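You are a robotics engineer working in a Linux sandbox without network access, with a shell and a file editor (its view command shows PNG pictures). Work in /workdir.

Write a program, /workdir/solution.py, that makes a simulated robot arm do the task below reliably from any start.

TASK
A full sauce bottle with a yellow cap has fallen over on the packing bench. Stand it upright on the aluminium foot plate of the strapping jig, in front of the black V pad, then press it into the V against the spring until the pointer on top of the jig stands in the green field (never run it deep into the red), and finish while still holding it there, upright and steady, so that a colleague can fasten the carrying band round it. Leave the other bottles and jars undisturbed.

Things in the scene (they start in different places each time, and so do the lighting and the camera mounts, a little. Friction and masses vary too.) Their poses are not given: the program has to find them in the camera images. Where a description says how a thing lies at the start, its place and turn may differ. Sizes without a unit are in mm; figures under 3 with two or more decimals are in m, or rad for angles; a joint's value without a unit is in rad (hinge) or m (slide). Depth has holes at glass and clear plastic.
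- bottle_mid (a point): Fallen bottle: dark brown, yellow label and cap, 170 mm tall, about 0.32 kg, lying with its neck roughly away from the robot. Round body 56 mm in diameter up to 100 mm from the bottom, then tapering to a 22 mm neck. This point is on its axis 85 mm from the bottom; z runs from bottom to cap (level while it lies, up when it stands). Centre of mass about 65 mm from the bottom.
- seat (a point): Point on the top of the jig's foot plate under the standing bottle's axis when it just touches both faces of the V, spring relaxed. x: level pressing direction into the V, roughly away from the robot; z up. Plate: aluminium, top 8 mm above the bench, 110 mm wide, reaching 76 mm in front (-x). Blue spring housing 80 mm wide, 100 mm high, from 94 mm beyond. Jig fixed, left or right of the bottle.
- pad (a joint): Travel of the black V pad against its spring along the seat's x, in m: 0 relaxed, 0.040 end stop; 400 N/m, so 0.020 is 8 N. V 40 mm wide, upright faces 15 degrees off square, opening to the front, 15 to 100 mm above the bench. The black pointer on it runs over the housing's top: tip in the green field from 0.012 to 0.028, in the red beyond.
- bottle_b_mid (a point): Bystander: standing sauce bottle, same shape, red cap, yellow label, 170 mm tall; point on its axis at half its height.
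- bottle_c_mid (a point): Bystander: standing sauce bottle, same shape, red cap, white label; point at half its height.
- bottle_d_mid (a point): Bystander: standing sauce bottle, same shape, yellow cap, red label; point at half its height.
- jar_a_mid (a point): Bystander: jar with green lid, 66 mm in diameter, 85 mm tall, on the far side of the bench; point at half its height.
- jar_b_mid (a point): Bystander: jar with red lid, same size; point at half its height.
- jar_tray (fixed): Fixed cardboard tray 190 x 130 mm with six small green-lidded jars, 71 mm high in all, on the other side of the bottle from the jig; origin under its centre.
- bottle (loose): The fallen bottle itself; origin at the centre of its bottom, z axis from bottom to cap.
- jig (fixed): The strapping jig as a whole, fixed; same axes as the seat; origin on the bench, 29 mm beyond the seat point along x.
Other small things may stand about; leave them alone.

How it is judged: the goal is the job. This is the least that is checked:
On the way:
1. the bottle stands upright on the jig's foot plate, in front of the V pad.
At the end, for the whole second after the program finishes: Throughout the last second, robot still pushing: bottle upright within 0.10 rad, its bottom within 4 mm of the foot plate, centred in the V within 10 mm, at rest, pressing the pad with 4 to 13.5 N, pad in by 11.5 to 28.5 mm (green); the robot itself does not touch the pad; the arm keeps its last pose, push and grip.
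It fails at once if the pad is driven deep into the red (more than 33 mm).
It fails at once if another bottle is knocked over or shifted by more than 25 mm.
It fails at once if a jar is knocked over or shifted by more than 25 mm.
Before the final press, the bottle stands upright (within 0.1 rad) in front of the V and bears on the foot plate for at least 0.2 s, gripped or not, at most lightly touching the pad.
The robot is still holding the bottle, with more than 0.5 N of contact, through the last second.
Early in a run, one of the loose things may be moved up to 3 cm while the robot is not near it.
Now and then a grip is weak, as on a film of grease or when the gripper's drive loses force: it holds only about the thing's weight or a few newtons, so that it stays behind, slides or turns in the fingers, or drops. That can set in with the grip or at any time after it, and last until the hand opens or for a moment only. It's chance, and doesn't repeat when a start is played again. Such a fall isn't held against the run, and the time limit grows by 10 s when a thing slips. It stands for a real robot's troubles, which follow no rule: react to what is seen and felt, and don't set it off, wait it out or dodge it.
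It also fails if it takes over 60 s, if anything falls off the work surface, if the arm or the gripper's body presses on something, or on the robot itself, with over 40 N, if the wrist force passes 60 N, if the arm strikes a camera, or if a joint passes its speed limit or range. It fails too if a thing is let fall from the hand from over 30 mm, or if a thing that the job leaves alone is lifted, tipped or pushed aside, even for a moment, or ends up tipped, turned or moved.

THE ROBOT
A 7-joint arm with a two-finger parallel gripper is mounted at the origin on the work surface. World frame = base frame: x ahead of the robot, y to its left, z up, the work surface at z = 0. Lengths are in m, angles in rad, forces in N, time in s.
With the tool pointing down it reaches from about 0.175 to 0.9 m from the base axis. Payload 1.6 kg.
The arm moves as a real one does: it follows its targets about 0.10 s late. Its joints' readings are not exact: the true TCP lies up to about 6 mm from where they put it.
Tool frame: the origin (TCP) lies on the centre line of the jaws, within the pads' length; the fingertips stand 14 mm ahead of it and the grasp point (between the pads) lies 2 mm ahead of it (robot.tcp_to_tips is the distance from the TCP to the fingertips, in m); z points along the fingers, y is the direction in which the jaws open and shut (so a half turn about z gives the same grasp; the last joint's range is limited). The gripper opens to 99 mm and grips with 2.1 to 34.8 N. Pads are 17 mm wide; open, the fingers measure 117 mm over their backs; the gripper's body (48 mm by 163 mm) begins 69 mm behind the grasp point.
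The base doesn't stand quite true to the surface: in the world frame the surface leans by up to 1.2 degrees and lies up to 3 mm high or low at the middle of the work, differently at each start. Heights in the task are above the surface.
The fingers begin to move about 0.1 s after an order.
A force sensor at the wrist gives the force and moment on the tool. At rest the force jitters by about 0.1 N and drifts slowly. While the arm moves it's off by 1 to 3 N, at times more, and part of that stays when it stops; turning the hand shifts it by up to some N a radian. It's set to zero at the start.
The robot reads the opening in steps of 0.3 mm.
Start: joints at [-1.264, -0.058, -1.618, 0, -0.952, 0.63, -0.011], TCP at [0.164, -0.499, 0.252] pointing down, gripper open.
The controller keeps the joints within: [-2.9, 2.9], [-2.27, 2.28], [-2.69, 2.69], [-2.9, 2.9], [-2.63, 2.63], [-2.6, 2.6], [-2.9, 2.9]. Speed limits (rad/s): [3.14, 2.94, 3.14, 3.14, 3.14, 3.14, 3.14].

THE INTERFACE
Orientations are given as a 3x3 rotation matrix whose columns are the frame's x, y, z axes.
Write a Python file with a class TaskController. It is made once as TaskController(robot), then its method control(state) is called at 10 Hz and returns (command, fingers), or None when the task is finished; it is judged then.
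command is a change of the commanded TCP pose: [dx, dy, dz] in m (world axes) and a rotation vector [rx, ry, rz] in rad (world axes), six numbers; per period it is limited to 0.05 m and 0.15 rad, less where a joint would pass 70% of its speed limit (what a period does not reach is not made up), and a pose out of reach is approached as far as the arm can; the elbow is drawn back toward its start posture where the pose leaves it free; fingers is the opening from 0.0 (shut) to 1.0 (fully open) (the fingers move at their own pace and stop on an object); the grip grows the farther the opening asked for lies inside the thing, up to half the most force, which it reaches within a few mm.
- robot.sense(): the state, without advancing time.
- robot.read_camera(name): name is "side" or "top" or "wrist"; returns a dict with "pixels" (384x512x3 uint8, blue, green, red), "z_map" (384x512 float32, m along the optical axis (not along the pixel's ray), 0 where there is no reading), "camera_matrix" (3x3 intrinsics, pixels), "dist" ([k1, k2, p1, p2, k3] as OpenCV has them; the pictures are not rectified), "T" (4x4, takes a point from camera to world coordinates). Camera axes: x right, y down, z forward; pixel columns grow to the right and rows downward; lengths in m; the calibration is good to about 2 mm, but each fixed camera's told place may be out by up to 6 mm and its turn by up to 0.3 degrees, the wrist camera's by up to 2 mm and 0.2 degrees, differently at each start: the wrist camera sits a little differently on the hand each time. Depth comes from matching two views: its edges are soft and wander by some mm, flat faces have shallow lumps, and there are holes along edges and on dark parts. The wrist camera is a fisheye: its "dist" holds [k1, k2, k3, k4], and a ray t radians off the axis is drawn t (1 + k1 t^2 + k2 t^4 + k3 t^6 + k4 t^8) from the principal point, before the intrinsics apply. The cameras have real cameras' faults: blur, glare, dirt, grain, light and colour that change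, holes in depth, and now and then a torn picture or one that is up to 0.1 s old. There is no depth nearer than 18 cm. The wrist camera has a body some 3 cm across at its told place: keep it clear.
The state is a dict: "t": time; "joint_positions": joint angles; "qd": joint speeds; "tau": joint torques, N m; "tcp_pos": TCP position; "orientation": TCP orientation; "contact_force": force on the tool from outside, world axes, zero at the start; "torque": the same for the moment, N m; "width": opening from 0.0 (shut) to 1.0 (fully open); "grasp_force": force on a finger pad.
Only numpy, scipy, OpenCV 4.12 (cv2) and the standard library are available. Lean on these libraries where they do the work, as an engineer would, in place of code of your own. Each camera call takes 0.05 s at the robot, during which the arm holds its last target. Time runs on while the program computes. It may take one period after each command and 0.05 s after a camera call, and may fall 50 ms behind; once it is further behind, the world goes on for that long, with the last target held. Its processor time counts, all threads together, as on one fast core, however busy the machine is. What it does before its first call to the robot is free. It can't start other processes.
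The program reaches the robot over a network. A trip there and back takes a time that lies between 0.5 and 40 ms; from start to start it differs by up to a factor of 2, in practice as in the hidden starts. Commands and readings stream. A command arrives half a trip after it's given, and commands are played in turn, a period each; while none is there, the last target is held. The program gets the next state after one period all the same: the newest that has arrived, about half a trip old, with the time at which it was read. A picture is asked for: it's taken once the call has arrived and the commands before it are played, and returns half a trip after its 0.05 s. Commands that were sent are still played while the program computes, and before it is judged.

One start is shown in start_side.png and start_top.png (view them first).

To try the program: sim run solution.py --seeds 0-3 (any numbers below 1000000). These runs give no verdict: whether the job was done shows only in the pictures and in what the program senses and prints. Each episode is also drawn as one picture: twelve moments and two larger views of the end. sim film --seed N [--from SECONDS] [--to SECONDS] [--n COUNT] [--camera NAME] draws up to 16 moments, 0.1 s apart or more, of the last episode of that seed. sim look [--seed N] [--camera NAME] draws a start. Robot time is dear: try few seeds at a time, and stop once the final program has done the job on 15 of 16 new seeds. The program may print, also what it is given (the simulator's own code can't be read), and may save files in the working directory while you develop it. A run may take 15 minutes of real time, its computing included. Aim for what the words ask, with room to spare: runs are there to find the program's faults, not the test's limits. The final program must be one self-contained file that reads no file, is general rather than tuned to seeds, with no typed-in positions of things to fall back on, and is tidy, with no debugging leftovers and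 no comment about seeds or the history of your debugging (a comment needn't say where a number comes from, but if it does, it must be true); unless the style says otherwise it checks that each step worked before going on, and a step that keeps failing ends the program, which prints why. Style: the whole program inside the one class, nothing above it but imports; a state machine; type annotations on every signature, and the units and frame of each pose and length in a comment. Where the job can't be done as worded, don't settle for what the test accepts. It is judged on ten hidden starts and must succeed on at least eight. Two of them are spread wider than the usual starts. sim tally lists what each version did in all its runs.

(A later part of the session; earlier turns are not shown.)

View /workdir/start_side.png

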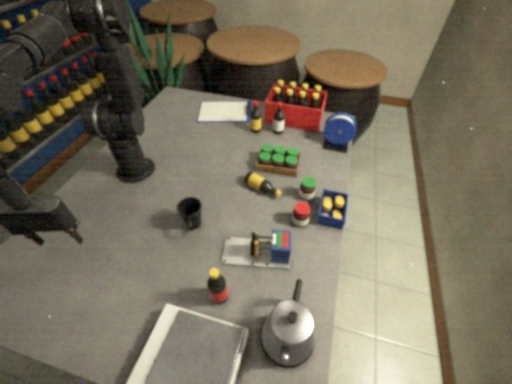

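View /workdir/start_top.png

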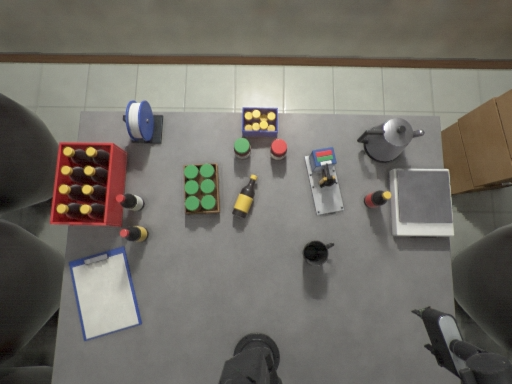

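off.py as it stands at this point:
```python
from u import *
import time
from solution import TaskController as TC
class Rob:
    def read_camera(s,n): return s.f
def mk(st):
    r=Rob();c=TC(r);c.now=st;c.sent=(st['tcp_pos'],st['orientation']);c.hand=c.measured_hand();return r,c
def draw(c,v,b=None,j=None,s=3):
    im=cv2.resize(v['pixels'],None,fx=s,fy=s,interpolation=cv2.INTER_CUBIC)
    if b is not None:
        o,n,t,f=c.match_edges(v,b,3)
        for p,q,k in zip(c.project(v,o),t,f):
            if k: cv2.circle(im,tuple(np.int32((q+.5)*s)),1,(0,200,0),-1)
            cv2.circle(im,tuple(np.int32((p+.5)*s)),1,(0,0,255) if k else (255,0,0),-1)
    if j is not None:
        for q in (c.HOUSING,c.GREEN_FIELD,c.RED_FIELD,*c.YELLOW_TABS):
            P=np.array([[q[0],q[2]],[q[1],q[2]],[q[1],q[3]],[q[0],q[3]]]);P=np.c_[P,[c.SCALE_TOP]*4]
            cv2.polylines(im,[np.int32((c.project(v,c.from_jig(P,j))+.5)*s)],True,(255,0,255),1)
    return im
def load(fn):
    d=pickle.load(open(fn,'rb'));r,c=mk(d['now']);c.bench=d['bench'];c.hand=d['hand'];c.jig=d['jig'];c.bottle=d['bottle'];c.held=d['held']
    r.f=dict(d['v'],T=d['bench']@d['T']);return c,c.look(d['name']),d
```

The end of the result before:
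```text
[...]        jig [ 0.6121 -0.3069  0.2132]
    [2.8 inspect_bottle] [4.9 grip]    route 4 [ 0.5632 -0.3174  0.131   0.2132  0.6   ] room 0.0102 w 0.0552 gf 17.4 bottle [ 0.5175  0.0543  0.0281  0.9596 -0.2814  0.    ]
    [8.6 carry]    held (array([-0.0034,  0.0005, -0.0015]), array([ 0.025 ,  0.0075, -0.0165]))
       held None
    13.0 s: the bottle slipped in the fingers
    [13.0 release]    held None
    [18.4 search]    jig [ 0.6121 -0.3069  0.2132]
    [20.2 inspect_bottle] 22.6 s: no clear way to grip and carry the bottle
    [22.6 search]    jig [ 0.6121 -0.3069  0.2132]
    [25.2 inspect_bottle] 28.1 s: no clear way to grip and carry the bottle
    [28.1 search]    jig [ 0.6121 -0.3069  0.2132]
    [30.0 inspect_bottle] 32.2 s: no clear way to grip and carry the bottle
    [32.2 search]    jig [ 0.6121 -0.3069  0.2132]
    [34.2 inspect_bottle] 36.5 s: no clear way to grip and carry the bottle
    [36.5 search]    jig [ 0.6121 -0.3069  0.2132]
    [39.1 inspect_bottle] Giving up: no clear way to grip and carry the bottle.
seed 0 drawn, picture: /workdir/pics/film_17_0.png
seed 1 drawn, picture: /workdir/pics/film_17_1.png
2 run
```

```bash
cd /workdir; cat > held.py <<'E'
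from off import *
import sys
ims=[]
for run in sys.argv[1:]:
  for fn in sorted(glob.glob('runs/%s*/*wrist*'%run)):
    c,v,d=load(fn)
    if c.held is None: continue
    b,s=c.fit_bottle(v,c.carried_bottle(),False);r=c.to_tool(b);print(fn,round(s,2),c.grip_point(r)-c.grip_point(c.held),r[1]-c.held[1])
    ims.append(draw(c,v,b,s=3)[330:800,570:970])
ims=ims[:15]
while len(ims)%5: ims.append(ims[0]*0)
cv2.imwrite('pics/v.png',np.vstack([np.hstack(ims[k:k+5]) for k in range(0,len(ims),5)]))
E
python3 held.py 18338782 18338990
cat > lg.py <<'E'
from off import *
import sys
f=open(glob.glob('runs/%s*/log.pkl'%sys.argv[1])[0],'rb');a,b=map(float,sys.argv[2:4]);c=TC(None)
while True:
    try: st,n,h,B,j=pickle.load(f)
    except EOFError: break
    if a<=st['t']<=b:
        c.now=st;c.bench=B;c.hand=h;c.jig=j;m=c.measured_hand();Rj=cv2.Rodrigues(j[2]*c.UP)[0]
        print('%.2f %-8s'%(st['t'],n),'cmd',np.round(c.to_jig(h[:3])*1e3,1),'meas',np.round(c.to_jig(m[:3])*1e3,1),'%.3f'%m[4],'F',np.round(c.force()@Rj,1),'M',np.round(st['torque']@Rj,2),'w %.1f g %.1f'%(c.opening()*1e3,st['grasp_force']))
E
python3 lg.py 18338782 13.5 17;python3 lg.py 18338782 23.5 29
```

View /workdir/pics/v.png

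View /workdir/pics/film_17_1.png

```text
runs/18338782_192/08_carry_wrist.pkl 0.87 [-0.0028 -0.001  -0.0015] [ 0.0242  0.0072 -0.0206]
runs/18338782_192/09_carry_wrist.pkl 0.62 [-0.0016  0.0006  0.0005] [ 0.0079 -0.0086 -0.0069]
runs/18338782_192/10_set_down_wrist.pkl 0.56 [ 0.0039 -0.002  -0.0083] [-0.06    0.0138  0.0575]
runs/18338782_192/11_set_down_wrist.pkl 0.67 [ 0.008  -0.0019 -0.0128] [-0.1031  0.015   0.1052]
runs/18338782_192/12_release_wrist.pkl 0.72 [-0.0038  0.0014  0.0005] [ 0.0284 -0.019  -0.0238]
runs/18338782_192/16_carry_wrist.pkl 0.71 [ 0.     -0.0015  0.0004] [ 0.0153  0.021  -0.0167]
runs/18338782_192/17_set_down_wrist.pkl 0.69 [-0.003   0.0022 -0.0027] [ 0.0339 -0.014  -0.0366]
runs/18338782_192/18_verify_wrist.pkl 0.67 [ 0.0039 -0.0006 -0.0003] [-0.02    0.0064  0.0236]
runs/18338782_192/21_done_wrist.pkl 0.69 [-0.0006  0.0032  0.004 ] [ 0.0271 -0.0316 -0.0289]
runs/18338990_908/08_carry_wrist.pkl 0.77 [-0.0034  0.0005 -0.0015] [ 0.025   0.0075 -0.0165]
runs/18338990_908/09_carry_wrist.pkl 0.0 [ 0. -0. -0.] [-0. -0. -0.]
runs/18338990_908/10_carry_wrist.pkl 0.0 [-0. -0.  0.] [ 0.  0. -0.]
runs/18338990_908/11_carry_wrist.pkl 0.0 [0. 0. 0.] [-0. -0. -0.]
runs/18338990_908/12_release_wrist.pkl 0.0 [-0.  0.  0.] [0. 0. 0.]
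runs/18338990_908/13_release_wrist.pkl 0.0 [ 0.  0. -0.] [ 0.  0. -0.]
runs/18338990_908/14_release_wrist.pkl 0.0 [ 0.  0. -0.] [-0.  0. -0.]
13.50 set_down cmd [-33.7   0.1  90.9] meas [-48.    0.4  91.2] 0.720 F [-2.5 -0.9 -5.1] M [-0.01  0.92 -0.03] w 55.2 g 17.4
13.60 set_down cmd [-25.6   0.1  90.8] meas [-42.3   0.3  91.3] 0.721 F [-1.9 -1.2 -5.5] M [-0.02  0.9  -0.03] w 55.2 g 17.4
13.70 set_down cmd [-19.6   0.2  90.7] meas [-34.1   0.2  91.1] 0.721 F [-1.6 -1.4 -5.2] M [-0.02  0.88 -0.03] w 55.2 g 17.4
13.80 set_down cmd [-17.5   0.2  90.7] meas [-26.   -0.2  90.6] 0.721 F [-1.5 -2.  -4.3] M [-0.01  0.85 -0.02] w 55.2 g 17.4
13.90 set_down cmd [-17.5   0.2  90.7] meas [-20.   -0.5  90.2] 0.721 F [-1.8 -1.3 -4.8] M [-0.    0.86 -0.03] w 55.2 g 17.4
14.00 set_down cmd [-17.5   0.2  90.7] meas [-17.5  -0.5  90.1] 0.721 F [-1.7 -0.9 -4.7] M [-0.01  0.87 -0.03] w 55.2 g 17.4
14.10 set_down cmd [-17.5   0.2  90.7] meas [-17.3  -0.2  90.3] 0.721 F [-2.1 -0.9 -4.7] M [-0.01  0.89 -0.02] w 55.2 g 17.4
14.20 set_down cmd [-17.5   0.2  88.8] meas [-17.3   0.1  90.5] 0.721 F [-1.8 -1.  -5. ] M [-0.01  0.89 -0.02] w 55.2 g 17.4
14.30 set_down cmd [-17.5   0.2  84.9] meas [-17.2   0.1  90.6] 0.721 F [-1.9 -1.1 -4.8] M [-0.03  0.89 -0.04] w 55.2 g 17.4
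14.40 set_down cmd [-17.5   0.2  83. ] meas [-17.    0.5  89.9] 0.722 F [-1.3 -1.6 -4.7] M [-0.02  0.86 -0.03] w 55.2 g 17.4
14.50 set_down cmd [-17.5   0.2  83. ] meas [-16.9   0.5  86.6] 0.722 F [-1.5 -0.6 -4.5] M [-0.01  0.87 -0.02] w 55.2 g 17.4
14.60 set_down cmd [-17.5   0.2  83. ] meas [-17.5  -0.1  83.1] 0.721 F [-1.6 -1.3 -5.5] M [-0.03  0.91 -0.04] w 55.2 g 17.4
14.70 set_down cmd [-17.5   0.2  83. ] meas [-17.6  -0.2  82.3] 0.720 F [-1.4 -1.2 -5.3] M [-0.01  0.88 -0.03] w 55.2 g 17.4
14.80 set_down cmd [-17.5   0.2  82.4] meas [-17.6   0.1  82.4] 0.720 F [-1.5 -1.3 -5.2] M [-0.01  0.89 -0.03] w 55.2 g 17.4
14.90 set_down cmd [-17.5   0.2  81.8] meas [-17.6   0.2  82.5] 0.721 F [-1.5 -1.4 -5.2] M [-0.02  0.88 -0.03] w 55.2 g 17.4
15.00 set_down cmd [-17.5   0.2  81.2] meas [-17.5   0.2  82.6] 0.721 F [-1.6 -1.3 -5.2] M [-0.02  0.88 -0.03] w 55.2 g 17.4
15.10 set_down cmd [-17.5   0.2  80.6] meas [-17.4   0.2  82.2] 0.721 F [-1.7 -1.  -4.8] M [-0.02  0.88 -0.03] w 55.2 g 17.4
15.20 set_down cmd [-17.5   0.2  80. ] meas [-17.4   0.2  81.4] 0.721 F [-1.6 -1.5 -4.9] M [-0.03  0.88 -0.04] w 55.2 g 17.4
15.30 set_down cmd [-17.5   0.2  79.4] meas [-17.4   0.2  80.8] 0.721 F [-1.5 -1.5 -5. ] M [-0.03  0.88 -0.03] w 55.2 g 17.4
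15.40 set_down cmd [-17.5   0.2  78.8] meas [-17.4   0.2  80.2] 0.721 F [-1.6 -1.5 -5. ] M [-0.02  0.89 -0.04] w 55.2 g 17.4
15.50 set_down cmd [-17.5   0.2  78.2] meas [-17.3   0.3  79.7] 0.721 F [-1.6 -1.6 -4.9] M [-0.03  0.89 -0.03] w 55.2 g 17.4
15.60 set_down cmd [-17.5   0.2  77.6] meas [-17.3   0.4  79.2] 0.721 F [-1.3 -1.7 -5. ] M [-0.02  0.89 -0.04] w 55.2 g 17.4
15.70 set_down cmd [-17.5   0.2  77. ] meas [-17.3   0.4  78.5] 0.721 F [-1.3 -1.1 -4.9] M [-0.01  0.87 -0.02] w 55.2 g 17.4
15.80 set_down cmd [-17.5   0.2  76.4] meas [-17.4   0.2  77.8] 0.721 F [-1.4 -0.9 -5.3] M [-0.01  0.88 -0.03] w 55.2 g 17.4
15.90 set_down cmd [-17.5   0.2  75.8] meas [-17.4   0.1  77.1] 0.721 F [-1.6 -1.  -5.1] M [-0.01  0.89 -0.03] w 55.2 g 17.4
16.00 set_down cmd [-17.5   0.2  76.8] meas [-17.2   0.2  76.8] 0.722 F [-2.4 -1.1 -1.3] M [ 0.    0.6  -0.05] w 55.2 g 17.4
16.10 set_down cmd [-17.5   0.2  76.8] meas [-17.1   0.2  76.8] 0.722 F [-2.7 -1.3  1. ] M [-0.    0.41 -0.07] w 55.2 g 17.4
16.20 set_down cmd [-17.5   0.2  76.8] meas [-17.1   0.3  76.8] 0.722 F [-1.8 -1.  -1.5] M [ 0.06  0.5  -0.02] w 55.2 g 17.4
16.30 set_down cmd [-17.5   0.2  76.8] meas [-17.2   0.2  76.8] 0.722 F [-1.1 -0.7 -1.6] M [ 0.12  0.4  -0.  ] w 55.2 g 17.4
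16.40 set_down cmd [-17.5   0.2  76.8] meas [-17.3   0.2  76.8] 0.721 F [-1.3 -0.7 -1.8] M [0.13 0.42 0.  ] w 55.2 g 17.4
16.61 release  cmd [-17.5   0.2  76.8] meas [-17.4   0.1  76.9] 0.721 F [-0.9 -0.5 -2. ] M [0.12 0.42 0.01] w 55.2 g 17.4
16.77 release  cmd [-17.5   0.2  76.8] meas [-17.4   0.1  76.8] 0.721 F [-1.1 -0.6 -2.2] M [ 0.11  0.44 -0.  ] w 55.2 g 17.4
16.87 release  cmd [-17.5   0.2  76.8] meas [-17.5   0.   76.8] 0.721 F [-1.  -0.6 -2.4] M [ 0.11  0.48 -0.  ] w 55.2 g 17.4
23.57 set_down cmd [-17.3   0.1  90.9] meas [-16.9   0.1  88.7] 0.850 F [-1.  -1.3 -5.5] M [-0.02  1.   -0.04] w 55.2 g 17.4
23.68 set_down cmd [-17.3   0.1  90.9] meas [-17.1   0.3  90.6] 0.851 F [-2.2 -1.7 -5. ] M [-0.03  0.98 -0.04] w 55.2 g 17.4
23.77 set_down cmd [-17.3   0.1  90.9] meas [-17.1   0.5  91.4] 0.851 F [-1.4 -1.3 -5. ] M [-0.02  0.97 -0.03] w 55.2 g 17.4
23.88 set_down cmd [-17.3   0.1  88.8] meas [-17.2   0.3  91.3] 0.851 F [-1.4 -1.5 -5.1] M [-0.02  0.99 -0.03] w 55.2 g 17.4
23.98 set_down cmd [-17.3   0.1  84.6] meas [-17.2   0.1  91. ] 0.851 F [-1.2 -1.5 -5.3] M [-0.02  0.97 -0.03] w 55.2 g 17.4
24.07 set_down cmd [-17.3   0.1  82.5] meas [-17.1  -0.4  89.3] 0.852 F [-1.2 -1.1 -6. ] M [-0.04  0.96 -0.05] w 55.2 g 17.4
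24.18 set_down cmd [-17.3   0.1  82.5] meas [-17.3  -0.1  85.3] 0.851 F [-1.2 -1.2 -5. ] M [-0.01  0.99 -0.02] w 55.2 g 17.4
24.27 set_down cmd [-17.3   0.1  82.5] meas [-17.6  -0.6  81.9] 0.850 F [-0.9 -1.3 -5.3] M [-0.03  1.01 -0.04] w 55.2 g 17.4
24.38 set_down cmd [-17.3   0.1  82.5] meas [-17.5  -0.6  81.5] 0.850 F [-1.1 -1.4 -4.9] M [-0.02  0.98 -0.03] w 55.2 g 17.4
24.48 set_down cmd [-17.3   0.1  81.9] meas [-17.5  -0.4  81.8] 0.850 F [-1.5 -1.6 -4.9] M [-0.03  0.98 -0.03] w 55.2 g 17.4
24.57 set_down cmd [-17.3   0.1  81.3] meas [-17.4  -0.2  82.2] 0.851 F [-1.4 -1.1 -4.9] M [-0.02  0.98 -0.02] w 55.2 g 17.4
24.68 set_down cmd [-17.3   0.1  80.7] meas [-17.2   0.   82.2] 0.851 F [-1.6 -1.1 -4.8] M [-0.03  0.98 -0.03] w 55.2 g 17.4
24.77 set_down cmd [-17.3   0.1  80.1] meas [-17.2   0.1  81.8] 0.851 F [-1.9 -1.1 -4.9] M [-0.01  0.99 -0.03] w 55.2 g 17.4
24.88 set_down cmd [-17.3   0.1  79.5] meas [-17.2   0.2  81.1] 0.851 F [-1.8 -1.1 -5. ] M [-0.02  1.   -0.03] w 55.2 g 17.4
24.98 set_down cmd [-17.3   0.1  78.9] meas [-17.2   0.2  80.4] 0.851 F [-1.5 -1.3 -5.2] M [-0.02  0.99 -0.03] w 55.2 g 17.4
25.07 set_down cmd [-17.3   0.1  78.3] meas [-17.1   0.3  79.8] 0.851 F [-1.3 -1.3 -5.3] M [-0.02  1.   -0.03] w 55.2 g 17.4
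25.18 set_down cmd [-17.3   0.1  77.7] meas [-17.1   0.3  79.3] 0.851 F [-1.4 -1.4 -5.3] M [-0.01  0.99 -0.03] w 55.2 g 17.4
25.27 set_down cmd [-17.3   0.1  77.1] meas [-17.2   0.2  78.5] 0.851 F [-1.4 -1.4 -5.1] M [-0.03  0.99 -0.03] w 55.2 g 17.4
25.38 set_down cmd [-17.3   0.1  78.5] meas [-16.8   0.2  78.5] 0.852 F [-2.4 -1.4 -0.5] M [ 0.03  0.52 -0.05] w 55.2 g 17.4
25.48 set_down cmd [-17.3   0.1  78.5] meas [-16.6   0.2  78.5] 0.853 F [-2.6 -1.2  1.4] M [ 0.05  0.31 -0.04] w 55.2 g 17.4
25.57 set_down cmd [-17.3   0.1  78.5] meas [-16.9   0.3  78.5] 0.852 F [-0.4 -1.3 -2.1] M [ 0.01  0.49 -0.05] w 55.2 g 17.4
25.68 set_down cmd [-17.3   0.1  78.5] meas [-17.    0.3  78.5] 0.851 F [-0.6 -1.2 -2. ] M [ 0.02  0.49 -0.05] w 55.2 g 17.4
25.77 press    cmd [-15.8   0.1  78.5] meas [-17.1   0.3  78.5] 0.851 F [-0.5 -0.8 -1.4] M [ 0.07  0.42 -0.01] w 55.2 g 17.4
25.93 press    cmd [-14.3   0.1  78.5] meas [-17.1   0.3  78.5] 0.851 F [-0.6 -1.1 -0.9] M [ 0.07  0.38 -0.04] w 55.2 g 17.4
26.03 press    cmd [-12.8   0.1  78.5] meas [-16.4   0.2  78.5] 0.851 F [-2.2 -1.1 -0.8] M [ 0.06  0.59 -0.  ] w 55.2 g 17.4
26.13 press    cmd [-11.3   0.1  78.5] meas [-14.9   0.1  78.5] 0.851 F [-2.  -1.4 -1. ] M [ 0.03  0.54 -0.03] w 55.2 g 17.4
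26.23 press    cmd [-9.8  0.1 78.5] meas [-13.1   0.1  78.5] 0.851 F [-2.6 -1.5 -0.8] M [ 0.05  0.53 -0.03] w 55.2 g 17.4
26.33 press    cmd [-8.3  0.1 78.5] meas [-11.4   0.   78.5] 0.851 F [-2.4 -1.5 -0.7] M [ 0.04  0.52 -0.03] w 55.2 g 17.4
26.43 press    cmd [-6.8  0.1 78.5] meas [-9.9  0.  78.5] 0.851 F [-2.5 -2.  -0.6] M [ 0.03  0.52 -0.04] w 55.2 g 17.4
26.53 press    cmd [-5.3  0.1 78.5] meas [-8.3 -0.  78.5] 0.851 F [-2.5 -1.2 -0.8] M [ 0.04  0.52 -0.03] w 55.2 g 17.4
26.63 press    cmd [-3.8  0.1 78.5] meas [-6.8  0.  78.5] 0.851 F [-2.8 -1.3 -0.8] M [ 0.04  0.53 -0.04] w 55.2 g 17.4
26.73 press    cmd [-2.3  0.1 78.5] meas [-5.3  0.  78.5] 0.851 F [-2.5 -1.7 -0.8] M [ 0.04  0.52 -0.04] w 55.2 g 17.4
26.83 press    cmd [-0.8  0.1 78.5] meas [-3.8  0.  78.5] 0.851 F [-2.8 -1.7 -0.7] M [ 0.04  0.52 -0.04] w 55.2 g 17.4
26.93 press    cmd [ 0.7  0.1 78.5] meas [-2.3  0.  78.4] 0.851 F [-3.4 -1.4 -0.2] M [ 0.02  0.56 -0.06] w 55.2 g 17.4
27.03 press    cmd [ 2.2  0.1 78.5] meas [-0.9  0.  78.5] 0.851 F [-3.9 -1.7  0.5] M [-0.    0.59 -0.09] w 55.2 g 17.4
27.13 press    cmd [ 3.7  0.1 78.5] meas [ 0.6 -0.  78.4] 0.851 F [-4.5 -1.7  0.5] M [-0.02  0.62 -0.11] w 55.2 g 17.4
27.23 press    cmd [ 5.2  0.1 78.5] meas [ 2.1 -0.  78.5] 0.851 F [-5.2 -1.6  0.6] M [-0.04  0.66 -0.14] w 55.2 g 17.4
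27.33 press    cmd [ 6.7  0.1 78.5] meas [ 3.6 -0.  78.5] 0.851 F [-5.7 -1.7  0.7] M [-0.06  0.69 -0.18] w 55.2 g 17.4
27.43 press    cmd [ 8.2  0.1 78.5] meas [ 5.1 -0.  78.5] 0.851 F [-6.4 -2.2  2. ] M [-0.09  0.71 -0.2 ] w 55.2 g 17.4
27.53 press    cmd [ 9.7  0.1 78.5] meas [ 6.6 -0.1 78.4] 0.851 F [-7.1 -2.1  2.4] M [-0.11  0.74 -0.22] w 55.2 g 17.4
27.63 press    cmd [11.2  0.1 78.5] meas [ 8.1 -0.1 78.5] 0.851 F [-8.3 -2.2  2.6] M [-0.11  0.78 -0.25] w 55.2 g 17.4
27.73 press    cmd [12.7  0.1 78.5] meas [ 9.5 -0.1 78.5] 0.851 F [-8.7 -2.7  2.6] M [-0.14  0.81 -0.28] w 55.2 g 17.4
27.83 press    cmd [14.2  0.1 78.5] meas [11.  -0.1 78.5] 0.851 F [-9.7 -2.5  3.1] M [-0.15  0.84 -0.3 ] w 55.2 g 17.4
27.93 press    cmd [15.7  0.1 78.5] meas [12.4 -0.1 78.5] 0.851 F [-10.3  -3.2   3.4] M [-0.17  0.87 -0.33] w 55.2 g 17.4
28.03 press    cmd [16.3  0.1 78.5] meas [13.9 -0.1 78.5] 0.851 F [-10.6  -2.8   4.2] M [-0.19  0.89 -0.35] w 55.2 g 17.4
28.13 verify   cmd [16.3  0.1 78.5] meas [15.2 -0.1 78.5] 0.851 F [-11.   -2.6   4.4] M [-0.19  0.9  -0.35] w 55.2 g 17.4
28.23 verify   cmd [16.3  0.1 78.5] meas [15.9 -0.1 78.4] 0.851 F [-11.4  -3.    4.2] M [-0.2   0.9  -0.36] w 55.2 g 17.4
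28.33 verify   cmd [16.3  0.1 78.5] meas [16.  -0.1 78.4] 0.851 F [-11.4  -3.1   4.4] M [-0.21  0.9  -0.38] w 55.2 g 17.4
28.43 verify   cmd [16.3  0.1 78.5] meas [16.  -0.2 78.4] 0.851 F [-11.4  -3.2   4.5] M [-0.22  0.89 -0.41] w 55.2 g 17.4
28.53 verify   cmd [16.3  0.1 78.5] meas [16.  -0.2 78.4] 0.851 F [-11.3  -3.3   4.6] M [-0.24  0.89 -0.42] w 55.2 g 17.4
28.69 done     cmd [16.3  0.1 78.5] meas [16.  -0.1 78.4] 0.851 F [-11.4  -3.5   4.6] M [-0.25  0.88 -0.43] w 55.2 g 17.4
```

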